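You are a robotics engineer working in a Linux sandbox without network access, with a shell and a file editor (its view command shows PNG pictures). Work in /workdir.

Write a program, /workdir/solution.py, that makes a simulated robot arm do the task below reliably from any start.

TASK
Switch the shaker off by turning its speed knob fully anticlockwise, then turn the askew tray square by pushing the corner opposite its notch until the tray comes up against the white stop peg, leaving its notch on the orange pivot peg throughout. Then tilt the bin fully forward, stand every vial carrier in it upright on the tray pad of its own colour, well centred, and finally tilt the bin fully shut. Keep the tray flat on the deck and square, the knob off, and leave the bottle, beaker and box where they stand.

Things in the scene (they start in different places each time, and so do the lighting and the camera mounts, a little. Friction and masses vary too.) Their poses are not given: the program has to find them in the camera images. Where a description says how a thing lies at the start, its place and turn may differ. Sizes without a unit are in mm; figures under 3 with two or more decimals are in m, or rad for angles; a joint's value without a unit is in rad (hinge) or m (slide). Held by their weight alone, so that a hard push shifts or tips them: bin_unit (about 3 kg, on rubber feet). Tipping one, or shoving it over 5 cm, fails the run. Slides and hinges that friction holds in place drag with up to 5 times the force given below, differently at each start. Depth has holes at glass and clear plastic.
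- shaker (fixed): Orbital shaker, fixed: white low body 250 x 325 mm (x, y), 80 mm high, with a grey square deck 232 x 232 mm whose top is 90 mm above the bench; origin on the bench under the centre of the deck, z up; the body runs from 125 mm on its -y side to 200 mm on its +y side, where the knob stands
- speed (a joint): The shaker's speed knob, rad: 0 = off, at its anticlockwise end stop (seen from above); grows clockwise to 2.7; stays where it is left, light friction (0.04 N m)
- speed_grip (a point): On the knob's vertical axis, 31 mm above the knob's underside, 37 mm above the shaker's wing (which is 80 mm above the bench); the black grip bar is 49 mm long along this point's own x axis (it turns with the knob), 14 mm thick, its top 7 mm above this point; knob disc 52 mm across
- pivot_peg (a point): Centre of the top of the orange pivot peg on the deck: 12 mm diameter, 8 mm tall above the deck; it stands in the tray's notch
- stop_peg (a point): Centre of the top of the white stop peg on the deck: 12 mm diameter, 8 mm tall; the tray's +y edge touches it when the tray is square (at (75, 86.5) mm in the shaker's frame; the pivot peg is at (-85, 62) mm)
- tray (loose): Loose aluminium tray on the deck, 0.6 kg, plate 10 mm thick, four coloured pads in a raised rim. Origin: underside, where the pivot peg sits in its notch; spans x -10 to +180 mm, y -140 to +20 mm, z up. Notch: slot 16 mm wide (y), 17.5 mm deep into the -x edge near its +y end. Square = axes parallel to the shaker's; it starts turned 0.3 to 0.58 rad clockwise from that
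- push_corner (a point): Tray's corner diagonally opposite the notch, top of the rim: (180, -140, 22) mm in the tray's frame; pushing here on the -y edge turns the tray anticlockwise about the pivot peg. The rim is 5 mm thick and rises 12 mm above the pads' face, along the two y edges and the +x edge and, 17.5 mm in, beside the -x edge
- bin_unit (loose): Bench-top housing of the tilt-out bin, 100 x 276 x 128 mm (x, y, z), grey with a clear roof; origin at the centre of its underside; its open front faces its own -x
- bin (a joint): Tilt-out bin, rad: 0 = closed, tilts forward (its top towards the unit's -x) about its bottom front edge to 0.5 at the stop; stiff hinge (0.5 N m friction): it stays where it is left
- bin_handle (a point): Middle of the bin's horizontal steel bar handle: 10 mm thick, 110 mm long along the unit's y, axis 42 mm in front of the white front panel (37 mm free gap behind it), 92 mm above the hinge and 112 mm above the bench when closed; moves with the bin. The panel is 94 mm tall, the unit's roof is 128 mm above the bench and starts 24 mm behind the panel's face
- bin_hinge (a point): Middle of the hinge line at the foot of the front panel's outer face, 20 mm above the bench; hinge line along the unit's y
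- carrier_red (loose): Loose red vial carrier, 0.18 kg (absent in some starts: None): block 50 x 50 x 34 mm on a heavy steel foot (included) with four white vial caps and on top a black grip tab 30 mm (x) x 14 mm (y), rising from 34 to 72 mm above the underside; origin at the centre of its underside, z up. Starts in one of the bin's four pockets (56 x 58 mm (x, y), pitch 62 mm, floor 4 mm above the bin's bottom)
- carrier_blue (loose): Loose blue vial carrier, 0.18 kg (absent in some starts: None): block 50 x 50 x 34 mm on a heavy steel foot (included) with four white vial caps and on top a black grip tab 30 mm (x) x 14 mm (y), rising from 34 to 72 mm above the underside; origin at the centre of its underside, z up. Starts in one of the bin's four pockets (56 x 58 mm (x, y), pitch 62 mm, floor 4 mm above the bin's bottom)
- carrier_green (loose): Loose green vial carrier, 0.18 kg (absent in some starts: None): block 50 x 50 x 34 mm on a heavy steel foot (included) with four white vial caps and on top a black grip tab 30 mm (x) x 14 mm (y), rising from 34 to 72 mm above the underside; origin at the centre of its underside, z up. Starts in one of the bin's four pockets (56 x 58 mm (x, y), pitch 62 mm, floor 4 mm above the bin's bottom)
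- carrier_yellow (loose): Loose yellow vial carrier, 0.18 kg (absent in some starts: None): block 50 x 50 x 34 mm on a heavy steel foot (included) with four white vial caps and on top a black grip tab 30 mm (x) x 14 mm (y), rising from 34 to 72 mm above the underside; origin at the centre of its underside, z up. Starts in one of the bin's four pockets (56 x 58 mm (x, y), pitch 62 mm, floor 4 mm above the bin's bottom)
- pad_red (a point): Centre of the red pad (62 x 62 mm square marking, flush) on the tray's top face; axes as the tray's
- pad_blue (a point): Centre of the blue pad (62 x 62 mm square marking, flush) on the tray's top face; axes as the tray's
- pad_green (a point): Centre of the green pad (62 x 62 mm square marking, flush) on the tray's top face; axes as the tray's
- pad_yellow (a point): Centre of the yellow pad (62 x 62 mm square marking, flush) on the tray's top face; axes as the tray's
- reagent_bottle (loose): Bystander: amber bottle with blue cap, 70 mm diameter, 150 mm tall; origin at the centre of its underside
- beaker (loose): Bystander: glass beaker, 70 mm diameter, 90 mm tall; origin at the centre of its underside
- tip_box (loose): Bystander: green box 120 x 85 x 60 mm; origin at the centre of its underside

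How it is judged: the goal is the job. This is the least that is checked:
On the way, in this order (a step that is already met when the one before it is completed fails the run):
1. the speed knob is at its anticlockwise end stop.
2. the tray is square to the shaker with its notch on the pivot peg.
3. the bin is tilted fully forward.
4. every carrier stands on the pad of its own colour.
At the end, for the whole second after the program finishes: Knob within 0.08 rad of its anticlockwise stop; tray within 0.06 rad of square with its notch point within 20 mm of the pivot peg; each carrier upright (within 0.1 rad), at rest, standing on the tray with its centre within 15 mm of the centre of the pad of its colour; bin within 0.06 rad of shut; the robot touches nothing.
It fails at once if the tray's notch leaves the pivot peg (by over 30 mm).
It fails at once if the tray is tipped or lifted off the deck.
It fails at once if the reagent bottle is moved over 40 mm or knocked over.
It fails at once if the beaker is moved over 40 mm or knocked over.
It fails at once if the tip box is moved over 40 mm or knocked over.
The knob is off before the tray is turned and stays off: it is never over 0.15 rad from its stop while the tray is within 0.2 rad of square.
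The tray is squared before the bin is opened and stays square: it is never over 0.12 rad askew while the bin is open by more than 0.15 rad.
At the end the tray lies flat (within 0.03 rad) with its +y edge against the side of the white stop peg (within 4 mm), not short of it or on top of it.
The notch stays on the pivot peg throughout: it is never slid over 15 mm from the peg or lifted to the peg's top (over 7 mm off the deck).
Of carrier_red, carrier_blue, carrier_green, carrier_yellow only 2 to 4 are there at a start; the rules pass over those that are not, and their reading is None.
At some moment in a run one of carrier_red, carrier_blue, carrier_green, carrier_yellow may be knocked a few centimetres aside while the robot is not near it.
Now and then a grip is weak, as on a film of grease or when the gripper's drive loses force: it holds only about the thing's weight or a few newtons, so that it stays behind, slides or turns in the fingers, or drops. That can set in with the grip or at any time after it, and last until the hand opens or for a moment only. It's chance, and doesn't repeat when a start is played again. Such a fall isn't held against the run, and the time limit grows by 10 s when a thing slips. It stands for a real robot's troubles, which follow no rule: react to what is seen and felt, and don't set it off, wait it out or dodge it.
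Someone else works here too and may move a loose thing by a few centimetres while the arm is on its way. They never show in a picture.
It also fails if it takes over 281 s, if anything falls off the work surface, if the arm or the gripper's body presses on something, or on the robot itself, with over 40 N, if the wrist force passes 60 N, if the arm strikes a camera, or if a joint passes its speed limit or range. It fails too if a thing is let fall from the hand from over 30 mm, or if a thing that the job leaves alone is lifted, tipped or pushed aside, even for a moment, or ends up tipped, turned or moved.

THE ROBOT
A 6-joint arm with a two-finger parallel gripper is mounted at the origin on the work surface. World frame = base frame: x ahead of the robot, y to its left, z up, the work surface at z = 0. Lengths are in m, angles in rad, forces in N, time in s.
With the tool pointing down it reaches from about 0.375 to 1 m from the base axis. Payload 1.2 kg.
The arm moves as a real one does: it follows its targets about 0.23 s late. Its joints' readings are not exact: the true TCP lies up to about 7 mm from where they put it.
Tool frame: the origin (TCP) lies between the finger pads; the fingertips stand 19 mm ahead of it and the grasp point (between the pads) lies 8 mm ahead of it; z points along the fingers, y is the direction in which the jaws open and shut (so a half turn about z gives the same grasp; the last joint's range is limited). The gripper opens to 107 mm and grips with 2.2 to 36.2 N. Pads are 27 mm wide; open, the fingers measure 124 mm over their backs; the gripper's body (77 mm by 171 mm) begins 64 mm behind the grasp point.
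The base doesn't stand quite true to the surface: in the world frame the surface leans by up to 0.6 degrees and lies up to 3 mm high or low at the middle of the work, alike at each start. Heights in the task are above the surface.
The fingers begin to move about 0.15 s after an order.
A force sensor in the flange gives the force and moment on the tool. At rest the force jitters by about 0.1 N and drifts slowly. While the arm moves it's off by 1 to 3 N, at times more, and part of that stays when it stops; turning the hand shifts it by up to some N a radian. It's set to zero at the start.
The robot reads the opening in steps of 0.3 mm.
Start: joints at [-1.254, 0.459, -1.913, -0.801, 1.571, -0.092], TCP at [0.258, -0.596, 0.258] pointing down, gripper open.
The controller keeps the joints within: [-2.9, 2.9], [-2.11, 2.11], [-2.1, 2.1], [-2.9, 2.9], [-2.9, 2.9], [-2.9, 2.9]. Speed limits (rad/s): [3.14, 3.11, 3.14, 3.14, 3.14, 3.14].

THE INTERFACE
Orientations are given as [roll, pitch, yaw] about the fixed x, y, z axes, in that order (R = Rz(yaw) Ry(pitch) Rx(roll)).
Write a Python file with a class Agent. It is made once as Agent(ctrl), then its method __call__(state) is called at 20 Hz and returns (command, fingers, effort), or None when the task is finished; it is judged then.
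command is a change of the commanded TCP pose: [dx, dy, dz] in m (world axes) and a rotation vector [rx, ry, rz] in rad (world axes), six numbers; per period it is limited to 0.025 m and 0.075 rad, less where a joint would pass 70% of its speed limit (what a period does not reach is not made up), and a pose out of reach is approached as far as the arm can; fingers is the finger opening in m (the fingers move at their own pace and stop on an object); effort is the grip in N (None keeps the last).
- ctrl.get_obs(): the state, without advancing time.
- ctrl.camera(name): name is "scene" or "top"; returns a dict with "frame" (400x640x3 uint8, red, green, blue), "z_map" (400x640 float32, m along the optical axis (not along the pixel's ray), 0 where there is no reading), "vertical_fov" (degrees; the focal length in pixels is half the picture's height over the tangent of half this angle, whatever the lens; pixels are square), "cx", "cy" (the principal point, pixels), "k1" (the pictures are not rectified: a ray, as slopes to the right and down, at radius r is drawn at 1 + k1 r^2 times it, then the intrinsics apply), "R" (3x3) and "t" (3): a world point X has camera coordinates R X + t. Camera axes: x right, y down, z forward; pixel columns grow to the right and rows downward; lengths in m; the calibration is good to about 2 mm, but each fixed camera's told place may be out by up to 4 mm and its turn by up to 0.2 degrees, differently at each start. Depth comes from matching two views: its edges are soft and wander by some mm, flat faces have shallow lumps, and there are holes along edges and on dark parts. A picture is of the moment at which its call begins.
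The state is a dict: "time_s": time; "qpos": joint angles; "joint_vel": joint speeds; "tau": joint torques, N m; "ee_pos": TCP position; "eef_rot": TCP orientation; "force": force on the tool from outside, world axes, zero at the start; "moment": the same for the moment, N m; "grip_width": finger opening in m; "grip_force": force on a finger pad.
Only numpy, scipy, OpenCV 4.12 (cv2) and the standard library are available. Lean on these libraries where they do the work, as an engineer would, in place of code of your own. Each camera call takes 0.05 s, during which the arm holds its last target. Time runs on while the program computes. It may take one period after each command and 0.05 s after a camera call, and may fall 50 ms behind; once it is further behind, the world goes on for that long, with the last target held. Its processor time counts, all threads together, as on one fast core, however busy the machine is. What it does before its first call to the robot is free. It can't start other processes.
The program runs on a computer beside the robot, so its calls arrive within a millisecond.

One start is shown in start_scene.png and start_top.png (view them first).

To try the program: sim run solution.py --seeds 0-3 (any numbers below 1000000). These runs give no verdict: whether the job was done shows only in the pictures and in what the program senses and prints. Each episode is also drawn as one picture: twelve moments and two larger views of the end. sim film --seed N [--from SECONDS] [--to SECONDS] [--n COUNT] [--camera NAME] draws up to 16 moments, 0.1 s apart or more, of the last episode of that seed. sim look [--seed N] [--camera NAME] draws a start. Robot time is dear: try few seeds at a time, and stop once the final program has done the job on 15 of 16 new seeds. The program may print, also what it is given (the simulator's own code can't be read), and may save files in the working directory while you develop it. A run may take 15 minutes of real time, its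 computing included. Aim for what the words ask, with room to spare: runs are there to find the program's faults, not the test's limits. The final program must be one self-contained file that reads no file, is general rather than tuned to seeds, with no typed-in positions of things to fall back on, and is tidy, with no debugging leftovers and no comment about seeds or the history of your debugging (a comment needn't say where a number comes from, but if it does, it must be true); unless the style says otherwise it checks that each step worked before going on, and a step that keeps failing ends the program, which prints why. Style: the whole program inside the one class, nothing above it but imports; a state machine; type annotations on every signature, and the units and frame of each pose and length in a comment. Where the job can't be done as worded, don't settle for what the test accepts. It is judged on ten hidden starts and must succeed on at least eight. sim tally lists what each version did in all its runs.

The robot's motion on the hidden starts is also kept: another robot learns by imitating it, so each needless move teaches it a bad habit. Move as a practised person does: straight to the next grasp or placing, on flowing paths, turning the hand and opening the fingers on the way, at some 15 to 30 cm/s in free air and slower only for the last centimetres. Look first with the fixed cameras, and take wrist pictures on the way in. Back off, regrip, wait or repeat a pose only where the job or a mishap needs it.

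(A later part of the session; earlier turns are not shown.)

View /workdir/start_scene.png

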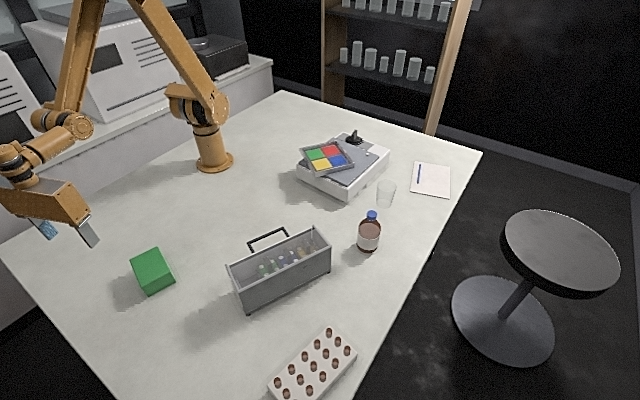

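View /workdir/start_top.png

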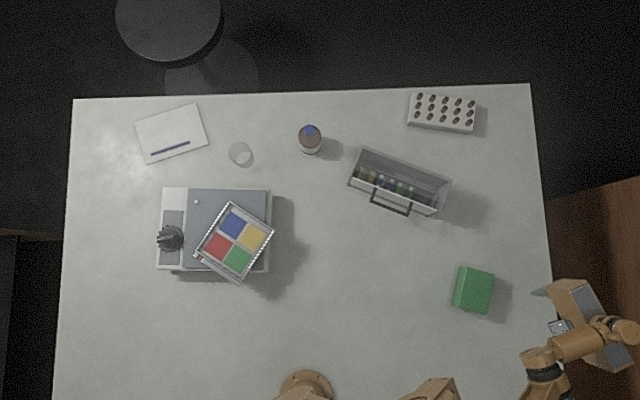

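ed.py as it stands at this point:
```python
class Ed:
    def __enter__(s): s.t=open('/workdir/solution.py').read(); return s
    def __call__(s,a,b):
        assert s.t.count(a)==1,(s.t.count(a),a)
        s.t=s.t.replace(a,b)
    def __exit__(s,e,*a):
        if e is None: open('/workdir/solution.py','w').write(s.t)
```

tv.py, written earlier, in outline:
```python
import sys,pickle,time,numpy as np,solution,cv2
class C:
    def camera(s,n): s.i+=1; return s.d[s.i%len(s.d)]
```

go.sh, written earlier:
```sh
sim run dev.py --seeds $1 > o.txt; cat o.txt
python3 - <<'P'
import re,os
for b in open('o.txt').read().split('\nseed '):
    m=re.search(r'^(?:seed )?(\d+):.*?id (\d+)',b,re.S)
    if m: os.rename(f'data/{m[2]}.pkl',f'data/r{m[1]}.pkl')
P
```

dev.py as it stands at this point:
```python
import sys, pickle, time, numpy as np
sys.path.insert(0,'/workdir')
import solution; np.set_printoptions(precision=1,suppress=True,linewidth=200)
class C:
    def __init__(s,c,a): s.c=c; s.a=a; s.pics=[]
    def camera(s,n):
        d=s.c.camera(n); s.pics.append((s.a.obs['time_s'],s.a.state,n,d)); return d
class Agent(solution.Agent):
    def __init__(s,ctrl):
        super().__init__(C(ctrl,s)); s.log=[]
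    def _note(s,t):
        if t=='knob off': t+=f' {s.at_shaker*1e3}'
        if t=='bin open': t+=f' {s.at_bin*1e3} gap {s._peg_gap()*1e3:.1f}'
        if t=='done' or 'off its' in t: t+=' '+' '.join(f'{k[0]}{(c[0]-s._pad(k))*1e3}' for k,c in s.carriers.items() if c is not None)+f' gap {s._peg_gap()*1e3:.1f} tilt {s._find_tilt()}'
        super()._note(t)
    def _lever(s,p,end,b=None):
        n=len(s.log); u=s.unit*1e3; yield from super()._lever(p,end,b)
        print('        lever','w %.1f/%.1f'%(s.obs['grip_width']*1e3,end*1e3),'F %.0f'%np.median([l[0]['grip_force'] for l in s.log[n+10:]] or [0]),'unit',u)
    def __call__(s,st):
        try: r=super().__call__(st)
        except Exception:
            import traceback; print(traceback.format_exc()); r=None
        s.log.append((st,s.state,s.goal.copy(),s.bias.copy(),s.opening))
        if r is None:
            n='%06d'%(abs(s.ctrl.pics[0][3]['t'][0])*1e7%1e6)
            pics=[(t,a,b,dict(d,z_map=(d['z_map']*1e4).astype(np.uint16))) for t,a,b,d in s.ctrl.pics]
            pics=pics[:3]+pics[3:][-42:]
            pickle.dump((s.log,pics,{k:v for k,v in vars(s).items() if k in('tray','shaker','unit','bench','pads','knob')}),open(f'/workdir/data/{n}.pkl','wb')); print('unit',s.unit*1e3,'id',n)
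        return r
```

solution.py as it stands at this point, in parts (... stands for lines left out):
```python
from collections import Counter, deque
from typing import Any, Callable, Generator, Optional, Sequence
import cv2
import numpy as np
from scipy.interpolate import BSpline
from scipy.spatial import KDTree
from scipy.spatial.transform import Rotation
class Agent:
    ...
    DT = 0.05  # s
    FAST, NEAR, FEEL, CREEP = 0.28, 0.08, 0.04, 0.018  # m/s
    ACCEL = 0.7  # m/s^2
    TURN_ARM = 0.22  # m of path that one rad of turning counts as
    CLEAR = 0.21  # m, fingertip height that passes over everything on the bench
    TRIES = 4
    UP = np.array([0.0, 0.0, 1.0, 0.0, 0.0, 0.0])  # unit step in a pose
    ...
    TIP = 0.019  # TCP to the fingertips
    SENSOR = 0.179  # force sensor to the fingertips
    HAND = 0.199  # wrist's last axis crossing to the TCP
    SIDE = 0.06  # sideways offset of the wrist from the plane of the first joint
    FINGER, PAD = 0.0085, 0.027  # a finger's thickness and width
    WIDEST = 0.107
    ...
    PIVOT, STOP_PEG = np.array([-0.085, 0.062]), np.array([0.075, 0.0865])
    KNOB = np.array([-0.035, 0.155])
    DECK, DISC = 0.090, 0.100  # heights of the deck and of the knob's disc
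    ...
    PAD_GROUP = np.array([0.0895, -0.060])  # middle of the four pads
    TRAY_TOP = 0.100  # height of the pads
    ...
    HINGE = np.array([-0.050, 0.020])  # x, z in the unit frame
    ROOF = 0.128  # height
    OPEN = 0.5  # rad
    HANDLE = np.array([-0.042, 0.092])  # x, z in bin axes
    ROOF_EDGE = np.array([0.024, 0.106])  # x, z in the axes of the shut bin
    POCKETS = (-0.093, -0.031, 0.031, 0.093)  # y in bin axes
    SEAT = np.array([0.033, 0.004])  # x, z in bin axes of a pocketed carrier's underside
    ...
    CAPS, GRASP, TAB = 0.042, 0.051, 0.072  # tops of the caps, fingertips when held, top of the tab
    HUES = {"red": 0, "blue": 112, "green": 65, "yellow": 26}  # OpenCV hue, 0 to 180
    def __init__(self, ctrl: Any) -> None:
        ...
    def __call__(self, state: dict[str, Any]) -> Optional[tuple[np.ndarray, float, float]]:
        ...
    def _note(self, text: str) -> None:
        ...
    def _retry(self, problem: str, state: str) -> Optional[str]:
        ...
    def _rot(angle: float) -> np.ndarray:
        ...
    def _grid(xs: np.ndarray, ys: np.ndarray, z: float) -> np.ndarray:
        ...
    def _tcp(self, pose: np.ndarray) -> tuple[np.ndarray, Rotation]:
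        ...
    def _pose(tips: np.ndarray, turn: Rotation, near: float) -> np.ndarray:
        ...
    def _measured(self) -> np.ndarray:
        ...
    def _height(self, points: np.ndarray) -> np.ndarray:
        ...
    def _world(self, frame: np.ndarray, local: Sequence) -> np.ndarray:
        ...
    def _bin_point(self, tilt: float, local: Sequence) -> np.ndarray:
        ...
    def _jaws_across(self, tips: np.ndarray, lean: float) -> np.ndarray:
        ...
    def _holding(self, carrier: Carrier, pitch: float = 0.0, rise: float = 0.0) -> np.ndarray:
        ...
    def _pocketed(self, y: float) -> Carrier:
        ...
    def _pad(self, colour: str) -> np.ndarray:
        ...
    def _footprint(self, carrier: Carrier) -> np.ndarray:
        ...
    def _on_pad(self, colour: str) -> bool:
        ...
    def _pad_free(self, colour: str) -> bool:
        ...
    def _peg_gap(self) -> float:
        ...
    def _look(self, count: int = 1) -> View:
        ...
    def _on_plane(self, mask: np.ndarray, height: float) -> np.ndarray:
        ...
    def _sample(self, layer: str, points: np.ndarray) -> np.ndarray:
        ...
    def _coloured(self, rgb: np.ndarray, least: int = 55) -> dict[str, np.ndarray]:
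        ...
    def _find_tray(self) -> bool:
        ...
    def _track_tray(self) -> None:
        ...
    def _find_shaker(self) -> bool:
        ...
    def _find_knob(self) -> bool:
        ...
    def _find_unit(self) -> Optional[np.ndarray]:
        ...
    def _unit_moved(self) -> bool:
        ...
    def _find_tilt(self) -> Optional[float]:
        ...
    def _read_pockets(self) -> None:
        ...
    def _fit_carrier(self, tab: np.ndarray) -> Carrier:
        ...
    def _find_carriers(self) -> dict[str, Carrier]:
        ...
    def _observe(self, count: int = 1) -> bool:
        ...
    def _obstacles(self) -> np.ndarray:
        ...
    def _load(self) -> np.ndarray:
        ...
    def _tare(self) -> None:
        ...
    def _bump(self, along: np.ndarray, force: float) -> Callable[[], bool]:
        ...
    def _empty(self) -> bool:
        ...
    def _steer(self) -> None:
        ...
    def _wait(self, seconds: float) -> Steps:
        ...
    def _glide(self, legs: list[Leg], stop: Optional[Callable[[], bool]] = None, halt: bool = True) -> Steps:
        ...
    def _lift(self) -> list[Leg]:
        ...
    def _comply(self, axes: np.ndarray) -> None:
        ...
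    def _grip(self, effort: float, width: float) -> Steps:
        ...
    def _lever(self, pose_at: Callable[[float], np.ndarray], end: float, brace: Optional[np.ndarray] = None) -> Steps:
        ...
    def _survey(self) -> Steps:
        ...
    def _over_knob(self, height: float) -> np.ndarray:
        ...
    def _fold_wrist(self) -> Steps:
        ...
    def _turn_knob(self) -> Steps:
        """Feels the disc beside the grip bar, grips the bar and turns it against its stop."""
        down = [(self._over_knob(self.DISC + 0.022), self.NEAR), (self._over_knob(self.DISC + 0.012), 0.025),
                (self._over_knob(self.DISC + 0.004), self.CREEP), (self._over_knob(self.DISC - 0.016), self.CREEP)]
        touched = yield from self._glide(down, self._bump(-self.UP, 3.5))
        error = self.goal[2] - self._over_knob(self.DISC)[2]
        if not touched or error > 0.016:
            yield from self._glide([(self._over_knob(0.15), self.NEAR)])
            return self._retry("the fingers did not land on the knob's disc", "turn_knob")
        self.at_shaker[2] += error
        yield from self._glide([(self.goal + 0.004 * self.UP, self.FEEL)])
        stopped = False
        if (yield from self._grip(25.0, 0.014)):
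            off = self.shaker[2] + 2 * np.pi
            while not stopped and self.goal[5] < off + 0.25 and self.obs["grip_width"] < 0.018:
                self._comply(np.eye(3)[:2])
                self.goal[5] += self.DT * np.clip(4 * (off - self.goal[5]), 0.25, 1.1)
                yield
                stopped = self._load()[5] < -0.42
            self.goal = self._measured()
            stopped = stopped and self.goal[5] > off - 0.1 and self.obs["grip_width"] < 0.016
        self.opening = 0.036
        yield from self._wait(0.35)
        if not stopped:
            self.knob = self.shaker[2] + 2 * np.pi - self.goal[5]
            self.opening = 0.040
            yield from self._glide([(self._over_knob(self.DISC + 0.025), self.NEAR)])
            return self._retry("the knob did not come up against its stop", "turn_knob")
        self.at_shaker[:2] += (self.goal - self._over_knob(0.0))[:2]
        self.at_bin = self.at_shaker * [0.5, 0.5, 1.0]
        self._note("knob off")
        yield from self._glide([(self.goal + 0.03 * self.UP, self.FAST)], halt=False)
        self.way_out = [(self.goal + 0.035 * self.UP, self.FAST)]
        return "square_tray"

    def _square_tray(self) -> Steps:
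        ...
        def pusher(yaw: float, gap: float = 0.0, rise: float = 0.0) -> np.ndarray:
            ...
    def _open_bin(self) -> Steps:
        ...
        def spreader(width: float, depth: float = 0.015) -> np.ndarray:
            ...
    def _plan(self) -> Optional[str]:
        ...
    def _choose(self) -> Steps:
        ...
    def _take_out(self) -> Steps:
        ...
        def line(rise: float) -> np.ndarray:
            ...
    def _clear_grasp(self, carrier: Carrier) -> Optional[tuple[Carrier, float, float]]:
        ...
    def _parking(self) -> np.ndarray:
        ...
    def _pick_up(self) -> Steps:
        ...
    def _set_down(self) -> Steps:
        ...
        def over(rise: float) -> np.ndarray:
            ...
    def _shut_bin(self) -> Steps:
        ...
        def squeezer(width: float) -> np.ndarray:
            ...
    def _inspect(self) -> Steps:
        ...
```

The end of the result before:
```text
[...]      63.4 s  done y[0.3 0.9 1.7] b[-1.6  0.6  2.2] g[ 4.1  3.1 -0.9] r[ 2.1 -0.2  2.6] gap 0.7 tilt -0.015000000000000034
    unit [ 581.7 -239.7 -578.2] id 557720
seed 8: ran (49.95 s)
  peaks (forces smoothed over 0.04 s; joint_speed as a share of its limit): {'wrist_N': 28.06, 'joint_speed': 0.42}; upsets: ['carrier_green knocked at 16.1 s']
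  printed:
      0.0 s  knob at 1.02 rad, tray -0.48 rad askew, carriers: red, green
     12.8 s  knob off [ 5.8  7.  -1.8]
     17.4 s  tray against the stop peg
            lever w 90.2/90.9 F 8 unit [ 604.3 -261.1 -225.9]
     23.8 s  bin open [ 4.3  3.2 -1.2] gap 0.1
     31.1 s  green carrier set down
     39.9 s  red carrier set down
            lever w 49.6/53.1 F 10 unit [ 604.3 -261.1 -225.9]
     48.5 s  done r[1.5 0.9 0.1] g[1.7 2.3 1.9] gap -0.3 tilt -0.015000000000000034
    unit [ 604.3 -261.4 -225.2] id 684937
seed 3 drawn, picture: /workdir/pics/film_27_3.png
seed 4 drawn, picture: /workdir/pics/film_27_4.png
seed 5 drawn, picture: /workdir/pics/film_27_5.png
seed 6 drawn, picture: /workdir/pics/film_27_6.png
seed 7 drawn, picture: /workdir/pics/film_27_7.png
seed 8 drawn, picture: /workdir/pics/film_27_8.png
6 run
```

```bash
cd /workdir; python3 - <<'E'
from ed import Ed
with Ed() as r:
    r('''        self.at_shaker[:2] += (self.goal - self._over_knob(0.0))[:2]
        self.at_bin = self.at_shaker * [0.5, 0.5, 1.0]
''','''        # About half of the sideways error felt at the knob carries over to the tray and the bin.
        self.at_shaker[:2] += 0.5 * (self.goal - self._over_knob(0.0))[:2]
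        self.at_bin = self.at_shaker.copy()
''')
E
cat > drop.py <<'E'
import sys; sys.path.insert(0,'/workdir')
import dev, numpy as np
class Agent(dev.Agent):
    t0=None; n=0; was=None
    def __call__(s,st):
        r=super().__call__(st)
        if s.state=='set_down' and s.was=='take_out':
            s.n+=1; s.t0=st['time_s']+np.random.default_rng(int(abs(s.unit[0])*1e6)+s.n).uniform(0.1,2.2)
        s.was=s.state
        if r is not None and s.t0 is not None and s.n<=2 and 0<=st['time_s']-s.t0<.25 and s.state=='set_down':
            if st['time_s']-s.t0<.05: print('   DROP at',s._measured()[:3]*1e3)
            return r[0],0.022,r[2]
        return r
E
sed -i 's/sim run dev.py/sim run ${2:-dev.py}/' go.sh; bash go.sh 9-12 drop.py
```

```text
seed 9: ran (87.91 s, 0.06 s of it while the program computed)
  peaks (forces smoothed over 0.04 s; joint_speed as a share of its limit): {'wrist_N': 28.39, 'joint_speed': 0.53}; upsets: ['carrier_yellow knocked at 40.5 s']
  printed:
      0.0 s  knob at 1.02 rad, tray -0.33 rad askew, carriers: green, red, yellow
     12.2 s  knob off [-0.9  0.   3.8]
     16.2 s  tray against the stop peg
            lever w 90.2/90.9 F 10 unit [ 539.6 -174.3 -154.4]
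     22.2 s  bin open [-0.7 -0.   3.9] gap 1.0
       DROP at [455.4 -77.9 219.2]
     27.8 s  the yellow carrier slipped from the hand
     30.1 s  the yellow carrier is off its pad y[ -17.3 -157.3 -101.1] gap 0.6 tilt 0.4899999999999996
     37.8 s  yellow carrier set down
     42.5 s  the red pad has just been blocked; putting the carrier back
     46.2 s  the yellow carrier is off its pad y[-52.3  44.8   0.7] gap 0.7 tilt 0.4899999999999996
     53.9 s  yellow carrier set down
       DROP at [459.1  24.5 252.4]
     60.7 s  the red carrier slipped from the hand
     63.4 s  the red carrier is off its pad r[   1.4 -150.6   -6.7] y[2.7 0.6 4.6] gap 0.7 tilt 0.4899999999999996
     69.9 s  red carrier set down
     78.4 s  green carrier set down
            lever w 49.9/53.1 F 11 unit [ 539.7 -174.3 -154.2]
     86.3 s  done g[0.  0.9 1.5] r[0.4 0.5 2.7] y[2.9 1.2 2.1] gap 0.7 tilt -0.010000000000000037
    unit [ 539.7 -174.2 -154.2] id 548258
seed 10: ran (34.65 s, 0.05 s of it while the program computed)
  peaks (forces smoothed over 0.04 s; joint_speed as a share of its limit): {'wrist_N': 13.63, 'joint_speed': 0.42}; upsets: ['carrier_green knocked at 16.8 s']
  printed:
      0.0 s  knob at 1.55 rad, tray -0.34 rad askew, carriers: green, yellow, blue
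     12.8 s  knob off [ 3.9  1.2 -2.1]
     17.1 s  tray against the stop peg
            lever w 90.2/90.9 F 9 unit [ 661.7 -228.8 -307. ]
     23.1 s  bin open [ 7.1  0.2 -0.6] gap 0.2
       DROP at [ 571.2 -114.2  217. ]
     28.6 s  the yellow carrier slipped from the hand
     31.1 s  a carrier is not to be seen
     31.6 s  a carrier is not to be seen
     32.1 s  a carrier is not to be seen
     32.6 s  a carrier is not to be seen
     33.1 s  giving up: a carrier is not to be seen
    unit [ 661.7 -228.7 -306.6] id 122593
seed 11: ran (34.95 s)
  peaks (forces smoothed over 0.04 s; joint_speed as a share of its limit): {'wrist_N': 15.2, 'joint_speed': 0.42}; upsets: ['carrier_green knocked at 24.9 s']
  printed:
      0.0 s  knob at 2.22 rad, tray -0.54 rad askew, carriers: green, red
     12.7 s  knob off [ 6.1  1.3 -1.1]
     17.7 s  tray against the stop peg
            lever w 90.2/90.9 F 8 unit [ 610.7 -210.2 -376.6]
     23.6 s  bin open [ 8.2  0.4 -0.1] gap 0.6
       DROP at [ 520.9 -100.4  210.2]
     29.1 s  the red carrier slipped from the hand
     31.4 s  a carrier is not to be seen
     31.9 s  a carrier is not to be seen
     32.5 s  a carrier is not to be seen
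     33.0 s  a carrier is not to be seen
     33.5 s  giving up: a carrier is not to be seen
    unit [ 610.8 -210.2 -376.2] id 370967
seed 12: ran (92.15 s, 0.05 s of it while the program computed)
  peaks (forces smoothed over 0.04 s; joint_speed as a share of its limit): {'wrist_N': 30.53, 'joint_speed': 0.47}; upsets: ['carrier_blue knocked at 15.7 s']
  printed:
      0.0 s  knob at 2.01 rad, tray -0.54 rad askew, carriers: blue, yellow, red, green
     12.7 s  knob off [ 0.9  0.1 -1.3]
     17.7 s  tray against the stop peg
            lever w 90.2/90.9 F 11 unit [ 587.8 -340.2  -69.7]
     24.3 s  bin open [ 4.5 -0.1  0.2] gap -0.1
       DROP at [470.8  96.3 260.3]
     31.1 s  the red carrier slipped from the hand
     34.2 s  the red carrier is off its pad r[ 131.9 -276.9 -101.8] gap -0.1 tilt 0.48499999999999965
     42.6 s  red carrier set down
       DROP at [466.1  72.3 259.5]
     50.4 s  the green carrier slipped from the hand
     53.5 s  the green carrier is off its pad r[ 1.9 -0.8  4.2] g[  53.6 -141.3 -102.2] gap -0.2 tilt 0.48499999999999965
     62.0 s  green carrier set down
     71.4 s  yellow carrier set down
     81.4 s  blue carrier set down
            lever w 49.9/53.1 F 10 unit [ 587.8 -340.2  -69.8]
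     90.6 s  done b[ 0.7 -0.2 -3.5] y[-0.   1.2 -0.1] r[ 2.2 -0.2  2.4] g[-3.4  3.1 -3. ] gap -0.0 tilt -0.010000000000000037
    unit [ 588.5 -340.4  -70.3] id 524011
seed 9 drawn, picture: /workdir/pics/film_31_9.png
seed 10 drawn, picture: /workdir/pics/film_31_10.png
seed 11 drawn, picture: /workdir/pics/film_31_11.png
seed 12 drawn, picture: /workdir/pics/film_31_12.png
4 run
```

View /workdir/pics/film_31_10.png

View /workdir/pics/film_31_11.png

View /workdir/pics/film_31_9.png

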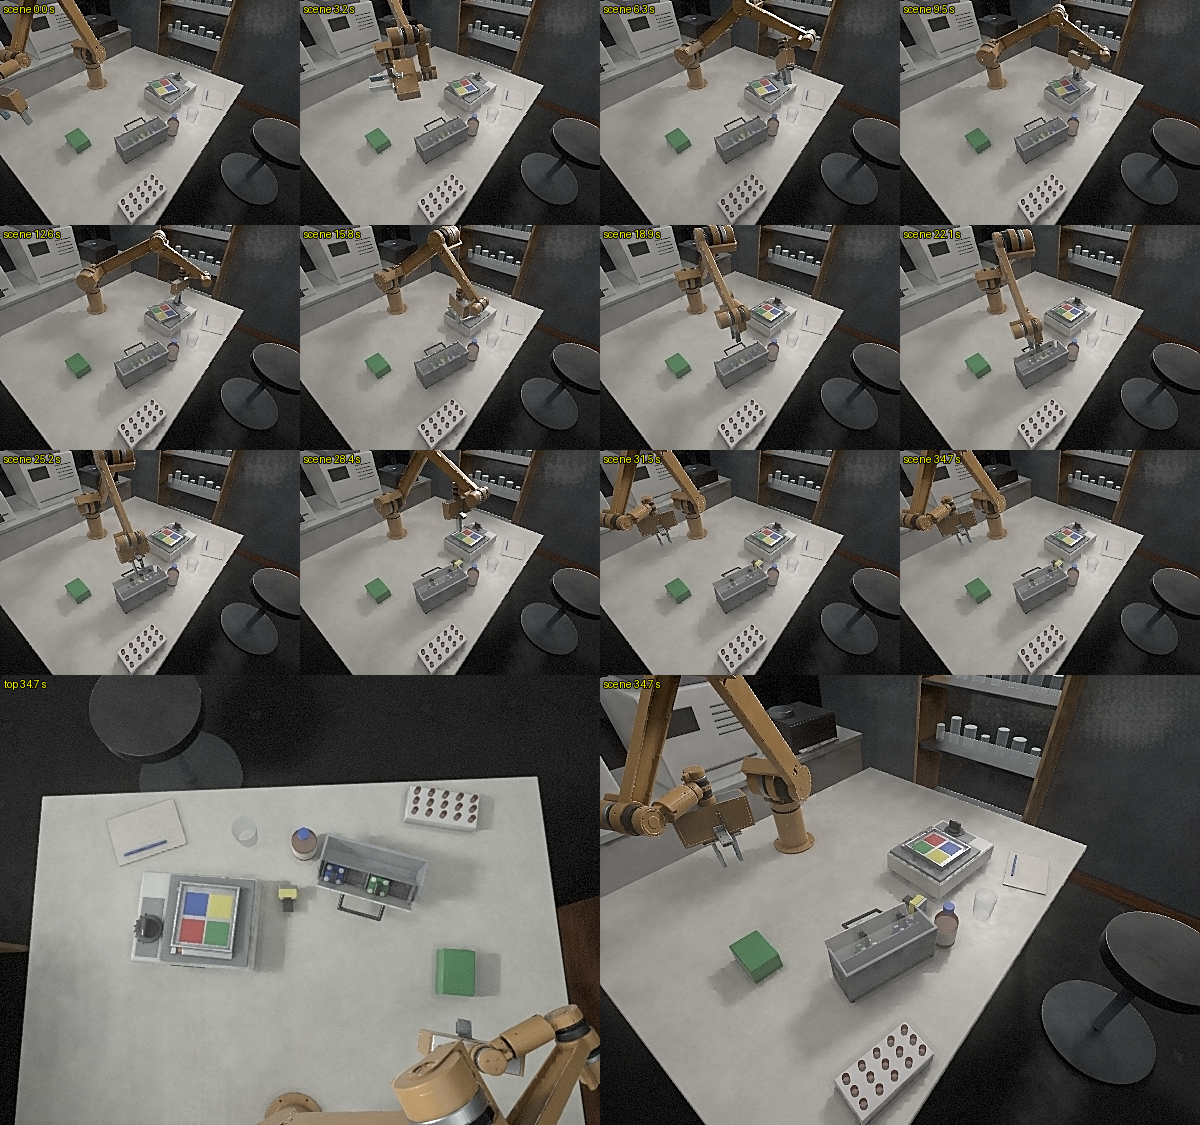

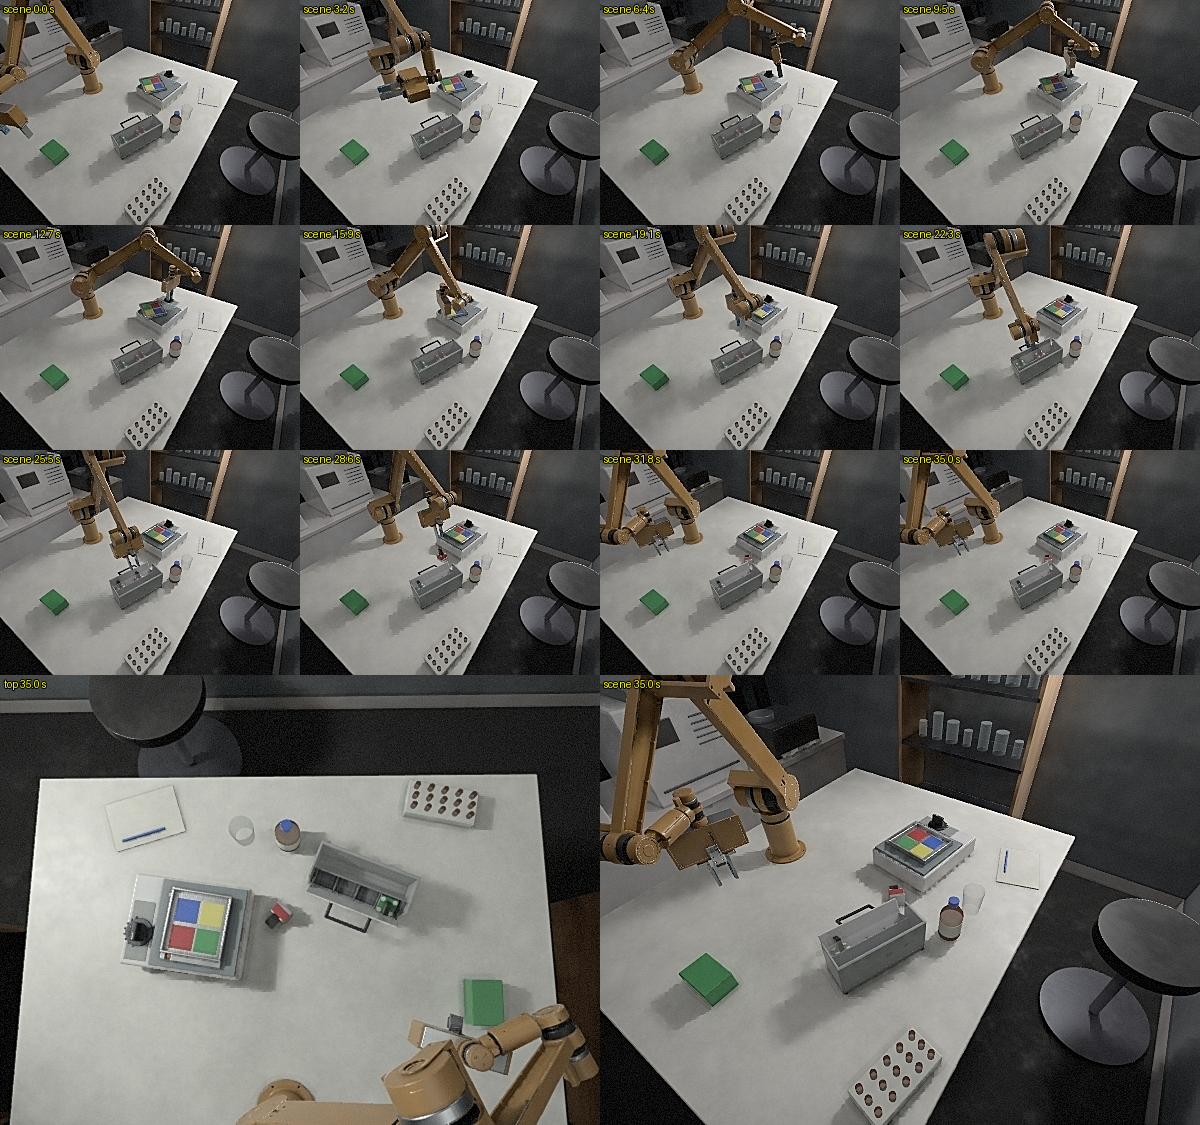

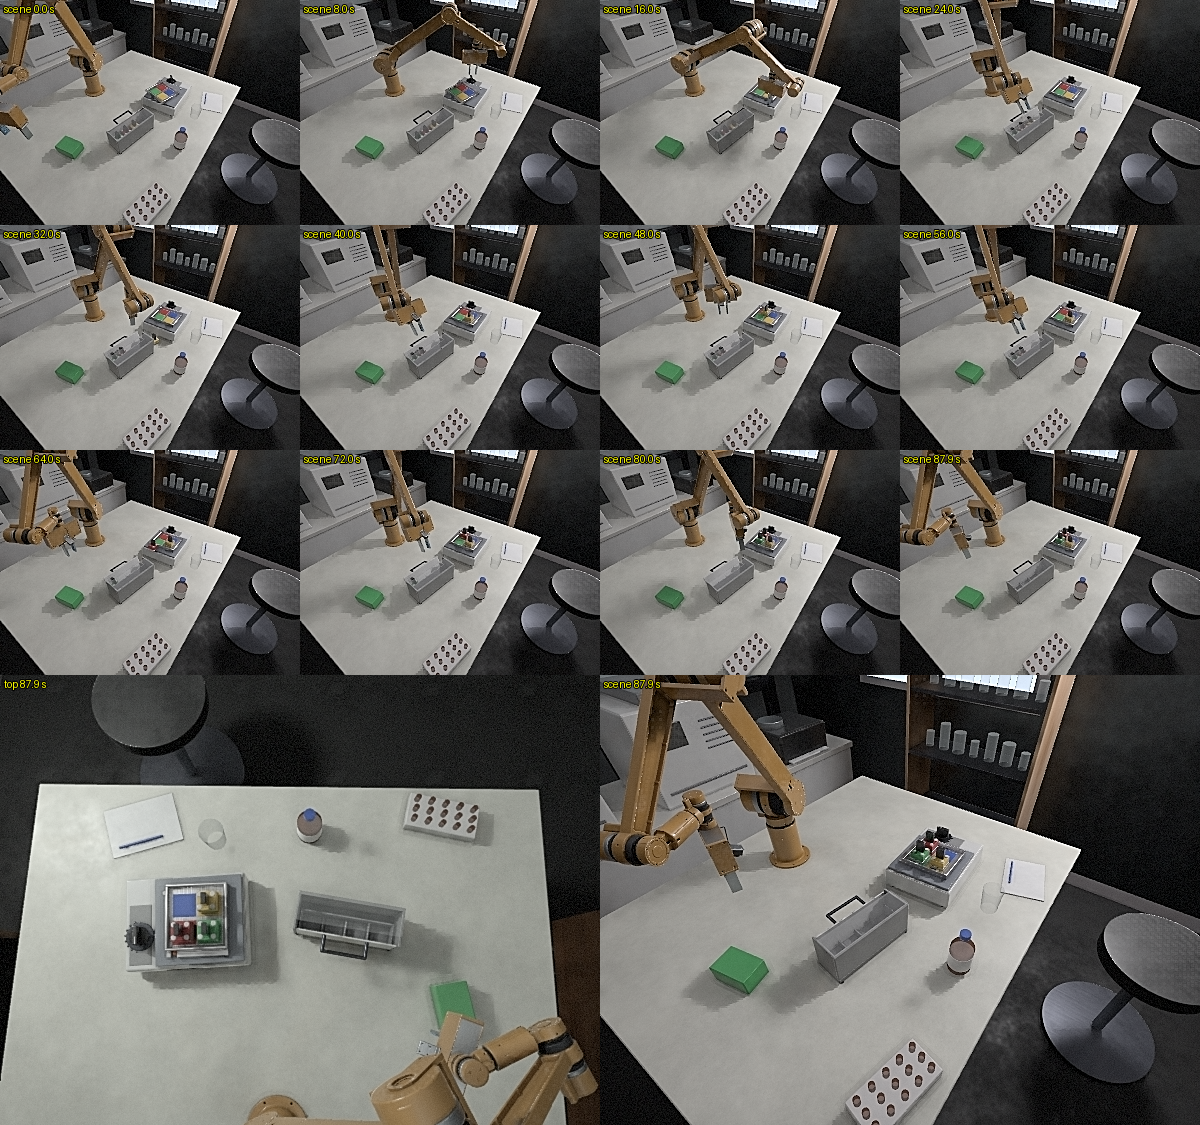

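```bash
cd /workdir; python3 - <<'E'
from ed import Ed
with Ed() as r:
    r('''        """Corners (x, y in the tray frame, m) of a carrier's underside."""
        corners = carrier[0] + carrier[1].apply(0.025 * np.array([[1, 1, 0], [1, -1, 0], [-1, -1, 0], [-1, 1, 0]]))
        return (corners[:, :2] - self.tray[:2]) @ self._rot(self.tray[2])
''','''        """Outline (x, y in the tray frame, m) of a carrier seen from above."""
        block = [[x, y, z] for x in (-0.025, 0.025) for y in (-0.025, 0.025) for z in (0.0, self.BLOCK)]
        corners = carrier[0] + carrier[1].apply(block + [[0.0, 0.0, self.TAB]])
        return cv2.convexHull(np.float32((corners[:, :2] - self.tray[:2]) @ self._rot(self.tray[2])))[:, 0]
''')
    r('''    CAPS, GRASP, TAB = 0.042, 0.051, 0.072  # tops of the caps, fingertips when held, top of the tab
''','''    BLOCK, CAPS, TAB = 0.034, 0.042, 0.072  # tops of the block, the caps and the tab
    GRASP = 0.051  # fingertips, when it is held
''')
    r('''        nearer_bin = np.hypot(*(base[:2] - self.unit[:2])) < np.hypot(*(base[:2] - self.shaker[:2])) - 0.1
        return self._pose(tips + (self.at_bin if nearer_bin else self.at_shaker), hand, np.pi)
''','''        return self._pose(tips + self._offset(base), hand, np.pi)
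''')
    r('''    def _holding(self''','''    def _offset(self, point: np.ndarray) -> np.ndarray:
        """What to add to a world point seen by the camera (m) for the arm to get there."""
        return self.at_bin if np.hypot(*(point[:2] - self.unit[:2])) < 0.17 else self.at_shaker

    def _holding(self''')
    r('''    def _observe(self''','''    def _find_fallen(self, colour: str) -> Optional[Carrier]:
        """A carrier on its side: a raised coloured face with the tab sticking out at one long edge."""
        view = self.view
        relief = cv2.medianBlur(np.nan_to_num(view["height"]).clip(0.0, 0.3), 3)
        raised = cv2.morphologyEx(relief, cv2.MORPH_TOPHAT, np.ones((25, 25), np.uint8)) > 0.028
        mask = self._coloured(view["frame"])[colour] & raised & (view["arm"] == 0)
        _, labels, stats, _ = cv2.connectedComponentsWithStats(mask.astype(np.uint8))
        for label in np.flatnonzero((stats[:, cv2.CC_STAT_AREA] > 80) & (stats[:, cv2.CC_STAT_AREA] < 450)):
            top = np.percentile(relief[labels == label], 85)
            face = self._on_plane((labels == label) & (relief > top - 0.012), top)
            spread, axes = np.linalg.eigh(np.cov(face[:, :2].T))
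            if not 0.038 < np.sqrt(12 * spread[1]) < 0.06 or np.sqrt(12 * spread[0]) > 0.038:
                continue
            axis, middle = np.r_[axes[:, 0], 0.0], face.mean(0) - [0.0, 0.0, 0.025]
            ends = middle + np.multiply.outer([[0.032, 0.038, 0.044], [-0.032, -0.038, -0.044]], axis)
            misfit = np.abs(np.nan_to_num(self._sample("height", ends + [0.0, 0.0, 0.008])) - (top - 0.016)).mean(1)
            if misfit.min() < 0.014:
                axis *= 1 if misfit[0] < misfit[1] else -1
                return middle - 0.021 * axis, Rotation.from_euler("yz", [np.pi / 2, np.arctan2(axis[1], axis[0])])
        return None

    def _observe(self''')
    r('''        for colour, carrier in self._find_carriers().items():
''','''        for colour, carrier in self._find_carriers().items():
            if colour not in self.carriers or (colour in self.pockets and colour not in self.dropped):
                continue
''')
    r('''            if np.linalg.norm(seats - tab.mean(0), axis=1).min() > (0.014 if colour in self.dropped else 0.06):''',
      '''            if np.linalg.norm(seats - tab.mean(0), axis=1).min() > 0.014:''')
    r('''    def _pad_free(self''','''    def _missing(self) -> list[str]:
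        return [colour for colour, at in self.carriers.items() if at is None and colour not in self.pockets]

    def _pad_free(self''')
    r('if any(at is None and c not in self.pockets for c, at in self.carriers.items()):','if self._missing():')
    r('0.25 * bool(self.dropped)','0.25 * bool(self._missing())')
    r('''        self._observe(2)
        return "choose"''','''        self._observe(2)
        for colour in self._missing():
            self.carriers[colour] = self._find_fallen(colour)
        return "choose"''')
    r('''            return "take_out" if colour in self.pockets else self._retry(f"the {colour} carrier is off its pad", "pick_up")
''','''            if colour in self.pockets:
                return "take_out"
            self.obstacles = self._obstacles()
            if self.carriers[colour][1].as_matrix()[2, 2] < 0.1:
                return self._retry(f"the {colour} carrier lies on its side", "stand_up")
            return self._retry(f"the {colour} carrier is off its pad", "pick_up")
''')
    a=r.t.index('    def _clear_grasp'); b=r.t.index('    def _parking')
    r.t=r.t[:a]+'''    def _crowding(self, pose: np.ndarray, opening: float) -> int:
        """How many obstacle points would be in the hand's way at a pose, the carrier in work excepted."""
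        base, turn = self.carriers[self.colour]
        around = self.obstacles[np.hypot(*(self.obstacles[:, :2] - base[:2]).T) < 0.25]
        own = np.abs((around - base) @ turn.as_matrix() - [0.0, 0.0, self.TAB / 2]) < [0.031, 0.031, 0.046]
        x, y, z = ((pose[:3] - self._offset(base) - around[~own.all(1)]) @ self._tcp(pose)[1].as_matrix()).T
        body = (np.abs(x) < 0.046) & (np.abs(y) < 0.093) & (z > 0.066)
        bracket = (x > 0) & (x < 0.095) & (np.abs(y) < 0.025) & (z > 0.09)
        fingers = (np.abs(x) < 0.017) & (np.abs(y) < opening / 2 + 0.012) & (z > 0.003)
        return int(np.sum(body | bracket | fingers))

    def _clear_grasp(self, carrier: Carrier) -> Optional[tuple[Carrier, float, float]]:
        """A way to hold a stray carrier that fits past its surroundings: (carrier, pitch, tab thickness in m)."""
        options = []
        for quarter, thickness in enumerate((0.014, 0.030) * 2):
            turned = (carrier[0], carrier[1] * Rotation.from_euler("z", quarter * np.pi / 2))
            for pitch in (0.0, 0.35, -0.35):
                pose = self._holding(turned, pitch)
                if abs(pose[5] - np.pi) < 1.7:
                    awkward = 4 * (quarter % 2) + 10 * abs(pitch) + 5 * np.hypot(*pose[3:5])
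                    options.append((self._crowding(pose, thickness + 0.022) + awkward, turned, pitch, thickness))
        cost, *grasp = min(options, key=lambda option: option[0])
        return tuple(grasp) if cost < 40 else None

    def _descend(self, hold: np.ndarray) -> Steps:
        """Brings the fingers over a stray carrier and down to the pose `hold`; True if they get there."""
        back = np.r_[self._tcp(hold)[1].apply([0.0, 0.0, -1.0]), 0, 0, 0]
        above = hold + 0.05 * back
        above[2] = max(above[2] + 0.02, self.CLEAR)
        yield from self._glide(self._lift() + [(above, self.FAST), (hold + 0.045 * back, 0.15), (hold + 0.03 * back, 0.05)], halt=False)
        if (yield from self._glide([(hold, self.FEEL)], self._bump(-back, 5))):
            if (self.goal - hold) @ back > 0.008:
                self.way_out = [(hold + 0.05 * back, 0.15), (above, self.FAST)]
                return False
            yield from self._glide([(self.goal + 0.002 * back, self.FEEL)])
        return True

    def _stand_up(self) -> Steps:
        """Raises a fallen carrier's tab in a light pinch until the heavy foot takes over and rights it."""
        base, turn = self.carriers[self.colour]
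        axis = turn.apply([0.0, 0.0, 1.0])
        yaw = np.pi / 2 + (np.arctan2(axis[1], axis[0]) - np.pi / 2) % np.pi
        # The pinched point, along the axis and above the foot's lower edge, as the carrier turns about that edge.
        arc = [base + along * axis + [0.0, 0.0, up - 0.025] + self._offset(base)
               for along, up in (self._rot(angle) @ [0.062, 0.025] for angle in np.linspace(0, 1.05, 8))]
        options = []
        for lean in self._grid(*[np.array([0.0, -0.25, 0.25])] * 2, 0.0).reshape(-1, 3)[:, :2] @ self._rot(yaw).T:
            poses = [np.r_[point + 0.008 * self._tcp(np.r_[point, lean, yaw])[1].apply([0.0, 0.0, 1.0]), lean, yaw] for point in arc]
            options.append((sum(self._crowding(pose, 0.05) for pose in poses[::3]) + 10 * np.hypot(*lean), poses))
        cost, poses = min(options, key=lambda option: option[0])
        if cost > 40:
            return self._retry(f"no room to grip the {self.colour} carrier", "inspect")
        self.opening = 0.05
        if (yield from self._descend(poses[0])):
            yield from self._grip(2.5, 0.030)
            if 0.01 < self.obs["grip_width"] < 0.036:
                yield from self._glide([(pose + self.goal - poses[0], 0.05) for pose in poses[1:]])
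            self.opening = 0.05
            yield from self._wait(0.6)
        return "inspect"

'''+r.t[b:]
    a=r.t.index('        hold = self._holding(carrier, self.pitch)'); b=r.t.index('        # Lift just over')
    r.t=r.t[:a]+'''        self.opening = thickness + 0.022
        if not ((yield from self._descend(self._holding(carrier, self.pitch))) and (yield from self._grip(14.0, thickness))):
            self.opening = thickness + 0.022
            yield from self._wait(0.3)
            return self._retry(f"the fingers missed the {colour} carrier", "inspect")
'''+r.t[b:]
    r('''        colour = self.colour
        self.obstacles = self._obstacles()
''','''        colour = self.colour
''')
    r('''            middle[2] = top[2]
''','''            middle[2:5] = top[2:5]  # upright early on
''')
    r('''        self.opening = 0.036
        yield from self._wait(0.35)
        if not stopped:''','''        self.opening = 0.036
        yield
        self._look(2)
        self._find_tray()  # in case it has been moved since
        yield from self._wait(0.2)
        if not stopped:''')
    r('world points from the last picture free of the arm, m','points on what stands about, world, m')
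E
cat > t3.py <<'E'
from tv import *
for s,col in((10,'yellow'),(11,'red'),(9,'yellow'),(12,'green'),(12,'blue')):
    log,pics,v=pickle.load(open(f'data/r{s}.pkl','rb')); f=lambda d:dict(d,z_map=d['z_map'].astype(np.float32)*1e-4)
    a,c=start([f(p[3]) for p in pics[:3]],log[0][0]); c.d=[f(p[3]) for p in pics[-2:]]; a.obs=log[-1][0]; a._look(2)
    for k in a.HUES:
        r=a._find_fallen(k); print(s,k,r and (r[0]*1e3,r[1].apply([0,0,100])))
        if r and k==col:
            g=np.arange(.1,-.1,-.0004); ax=r[1].apply([0,0,1.]); fr=np.r_[r[0][:2],np.arctan2(ax[1],ax[0])]
            im=np.hstack([a._sample('frame',a._world(fr,a._grid(g,g,h))) for h in(.05,.032)]); 
            cv2.rectangle(im,(250-62,250-85),(250+62,250),(255,0,255)); cv2.rectangle(im,(750-37,250-180),(750+37,250-85),(255,0,255)); cv2.imwrite(f'l{s}.png',im[:,:,::-1])
cv2.imwrite('a.png',np.vstack([cv2.imread(f'l{s}.png') for s in(10,11)]))
E
python3 t3.py
```

View /workdir/a.png

```text
(True, True, True) -0.448 -0.104 1.55 tilt -0.015 {'green': -0.031, 'yellow': 0.031, 'blue': 0.093} False [] 246ms
10 red None
10 blue None
10 green None
10 yellow (array([626.7,   2.1,  24.1]), array([-99.9,   4.5,   0. ]))
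(True, True, True) -0.684 -0.14 2.22 tilt -0.015 {'green': -0.093, 'red': 0.031} False [] 125ms
11 red (array([542. ,   0.7,  24.2]), array([-71.2,  70.2,   0. ]))
11 blue None
11 green None
11 yellow None
(True, True, True) -0.243 0.086 1.02 tilt -0.01 {'green': -0.093, 'red': -0.031, 'yellow': 0.031} False [] 99ms
9 red None
9 blue None
9 green None
9 yellow None
(True, True, True) -0.644 -0.1 2.01 tilt -0.01 {'blue': -0.093, 'yellow': -0.031, 'red': 0.031, 'green': 0.093} False ['yellow', 'blue'] 110ms
12 red None
12 blue None
12 green None
12 yellow None
(True, True, True) -0.644 -0.1 2.01 tilt -0.01 {'blue': -0.093, 'yellow': -0.031, 'red': 0.031, 'green': 0.093} False ['yellow', 'blue'] 149ms
12 red None
12 blue None
12 green None
12 yellow None
```

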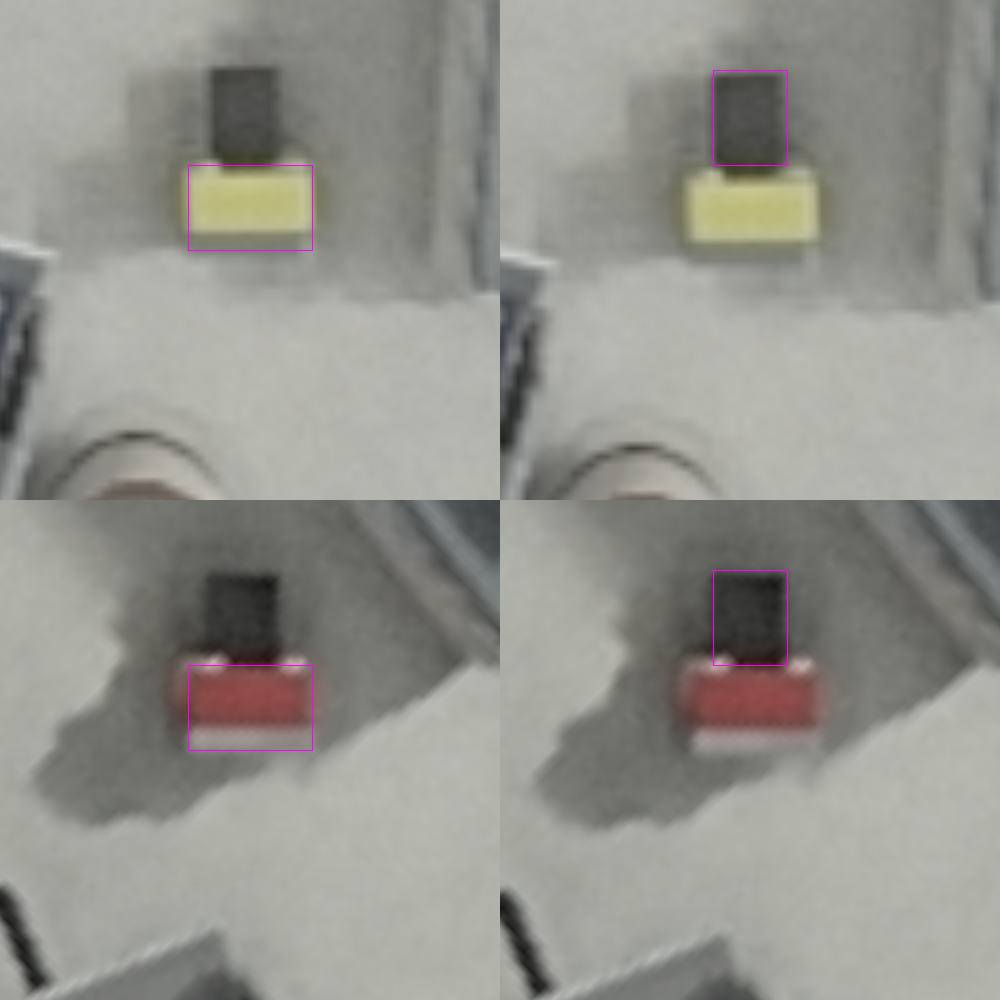

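```bash
cd /workdir; sed -i 's/0.034, 0.042, 0.072/0.034, 0.038, 0.072/; s/GRASP = 0.051/GRASP = 0.048/' solution.py; sed -i 's/uniform(0.1,2.2)/uniform(0.1,1.4)/' drop.py; sed -i "s/'off its' in t/'off its' in t or 'its side' in t/" dev.py; bash go.sh 10-13 drop.py
```

```text
seed 10: ran (75.93 s, 0.07 s of it while the program computed)
  peaks (forces smoothed over 0.04 s; joint_speed as a share of its limit): {'wrist_N': 28.34, 'joint_speed': 0.51}; upsets: ['carrier_green knocked at 16.8 s']
  printed:
      0.0 s  knob at 1.55 rad, tray -0.34 rad askew, carriers: green, yellow, blue
     12.8 s  knob off [ 3.9  1.2 -2.1]
     17.1 s  tray against the stop peg
            lever w 90.2/90.9 F 9 unit [ 661.7 -228.8 -307. ]
     23.1 s  bin open [ 7.1  0.2 -0.6] gap 0.1
       DROP at [ 581.6 -163.4  181.2]
     28.3 s  the yellow carrier slipped from the hand
     30.6 s  the yellow carrier is off its pad y[ -53.8 -214.8 -104. ] gap 0.0 tilt 0.48499999999999965
     38.6 s  yellow carrier set down
       DROP at [592.2 -78.  203.7]
     44.5 s  the blue carrier slipped from the hand
     47.0 s  the blue carrier is off its pad y[2.9 2.4 0.8] b[  33.8 -233.4 -103.5] gap 0.1 tilt 0.48499999999999965
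     55.1 s  blue carrier set down
     63.5 s  green carrier set down
            lever w 49.9/53.1 F 10 unit [ 661.7 -228.9 -306.7]
     71.6 s  a carrier is not to be seen
     72.8 s  a carrier is not to be seen
     73.3 s  a carrier is not to be seen
     73.8 s  a carrier is not to be seen
     74.3 s  giving up: a carrier is not to be seen
    unit [ 664.  -229.6 -307.8] id 122593
seed 11: ran (71.55 s, 0.05 s of it while the program computed)
  peaks (forces smoothed over 0.04 s; joint_speed as a share of its limit): {'wrist_N': 28.69, 'joint_speed': 0.48}; upsets: ['carrier_green knocked at 25.0 s']
  printed:
      0.0 s  knob at 2.22 rad, tray -0.54 rad askew, carriers: green, red
     12.7 s  knob off [ 6.1  1.3 -1.1]
     17.7 s  tray against the stop peg
            lever w 90.2/90.9 F 8 unit [ 610.7 -210.2 -376.6]
     23.6 s  bin open [ 8.3  0.4 -0.1] gap 0.5
       DROP at [ 535.8 -138.6  181.7]
     28.9 s  the red carrier slipped from the hand
     31.1 s  the red carrier is off its pad r[  44.5 -326.5 -102.1] gap 0.3 tilt 0.48499999999999965
     39.0 s  red carrier set down
       DROP at [ 508.9 -266.4  144.2]
     45.2 s  the green carrier slipped from the hand
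     47.0 s  the green carrier lies on its side g[ -67.9 -474.6  -74.3] r[ 2.2 -0.   1.6] gap 0.4 tilt 0.47999999999999965
     53.8 s  the green carrier is off its pad g[ -44.3 -477.3 -102.8] r[2.2 0.4 1.4] gap 0.4 tilt 0.48499999999999965
     61.9 s  green carrier set down
            lever w 49.6/53.1 F 10 unit [ 610.8 -210.4 -376.5]
     70.0 s  done g[-3.3  1.6 -0.3] r[2.2 0.4 1.2] gap 0.4 tilt -0.015000000000000034
    unit [ 610.9 -210.3 -376.6] id 370967
seed 12: ran (90.95 s)
  peaks (forces smoothed over 0.04 s; joint_speed as a share of its limit): {'wrist_N': 30.36, 'joint_speed': 0.41}; upsets: ['carrier_blue knocked at 15.7 s']
  printed:
      0.0 s  knob at 2.01 rad, tray -0.54 rad askew, carriers: blue, yellow, red, green
     12.7 s  knob off [ 0.9  0.1 -1.3]
     17.7 s  tray against the stop peg
            lever w 90.2/90.9 F 11 unit [ 587.8 -340.2  -69.7]
     24.3 s  bin open [ 4.5 -0.1  0.2] gap -0.1
       DROP at [476.5 -97.1 238.5]
     30.4 s  the red carrier slipped from the hand
     33.0 s  the red carrier is off its pad r[  75.9 -299.6 -104.2] gap -0.1 tilt 0.48499999999999965
     41.3 s  red carrier set down
       DROP at [ 478.7 -120.3  229.3]
     48.3 s  the green carrier slipped from the hand
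     50.8 s  the green carrier is off its pad r[2.1 1.5 1.8] g[  76.8 -269.6 -105.9] gap -0.1 tilt 0.48499999999999965
     59.1 s  green carrier set down
     64.5 s  the yellow carrier stayed in its pocket
     70.6 s  yellow carrier set down
     80.6 s  blue carrier set down
            lever w 49.9/53.1 F 10 unit [ 587.8 -340.2  -69.8]
     89.5 s  done b[ 0.   0.5 -4. ] y[-3.9  2.  -0.1] r[2.2 1.1 3. ] g[ 2.4  2.3 -1.6] gap 0.1 tilt -0.010000000000000037
    unit [ 587.8 -340.2  -69.8] id 524011
seed 13: ran (112.17 s, 0.07 s of it while the program computed)
  peaks (forces smoothed over 0.04 s; joint_speed as a share of its limit): {'wrist_N': 29.75, 'joint_speed': 0.39}; upsets: ['carrier_red knocked at 50.0 s']
  printed:
      0.0 s  knob at 2.04 rad, tray -0.58 rad askew, carriers: green, red, blue, yellow
     12.6 s  knob off [-1.4 -0.3  1.4]
     17.6 s  tray against the stop peg
            lever w 90.2/90.9 F 11 unit [ 658.2 -221.  -530.1]
     23.6 s  bin open [-0.1 -1.   2.1] gap 1.2
       DROP at [ 572.2 -207.7  143.7]
     28.6 s  the red carrier slipped from the hand
     30.7 s  the red carrier is off its pad r[ -88.8 -416.  -101.4] gap 1.2 tilt 0.4899999999999997
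     38.4 s  red carrier set down
       DROP at [592.1  39.6 242.9]
     45.0 s  the yellow carrier slipped from the hand
     47.9 s  the yellow carrier lies on its side r[0.8 2.3 3.9] y[ -93.3 -426.   -77.4] gap 1.2 tilt 0.4899999999999997
     55.5 s  the red carrier is off its pad r[ 5.8 15.6  1.3] y[ -83.6 -434.7  -76. ] gap 1.0 tilt 0.48499999999999965
     61.6 s  red carrier set down
     62.1 s  the yellow carrier lies on its side r[-0.2 -0.2 -0. ] y[ -83.7 -434.8  -76. ] gap 0.9 tilt 0.4899999999999997
     70.2 s  the yellow carrier is off its pad r[-0.   0.8  1.4] y[ -65.  -447.2 -100.7] gap 1.0 tilt 0.4899999999999997
     78.2 s  yellow carrier set down
     86.1 s  blue carrier set down
     94.8 s  green carrier set down
     95.4 s  the blue carrier is off its pad g[-0.2  0.   0. ] r[-0.3  0.5  2.5] b[3.  6.3 2.2] y[-2.7  1.3  0.7] gap 1.3 tilt 0.4899999999999997
     99.5 s  blue carrier set down
            lever w 49.9/53.1 F 10 unit [ 658.2 -221.1 -529.6]
    107.8 s  a carrier is not to be seen
    109.1 s  a carrier is not to be seen
    109.6 s  a carrier is not to be seen
    110.1 s  a carrier is not to be seen
    110.6 s  giving up: a carrier is not to be seen
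    unit [ 658.3 -221.1 -529.4] id 357981
seed 10 drawn, picture: /workdir/pics/film_35_10.png
seed 11 drawn, picture: /workdir/pics/film_35_11.png
seed 12 drawn, picture: /workdir/pics/film_35_12.png
seed 13 drawn, picture: /workdir/pics/film_35_13.png
4 run
```

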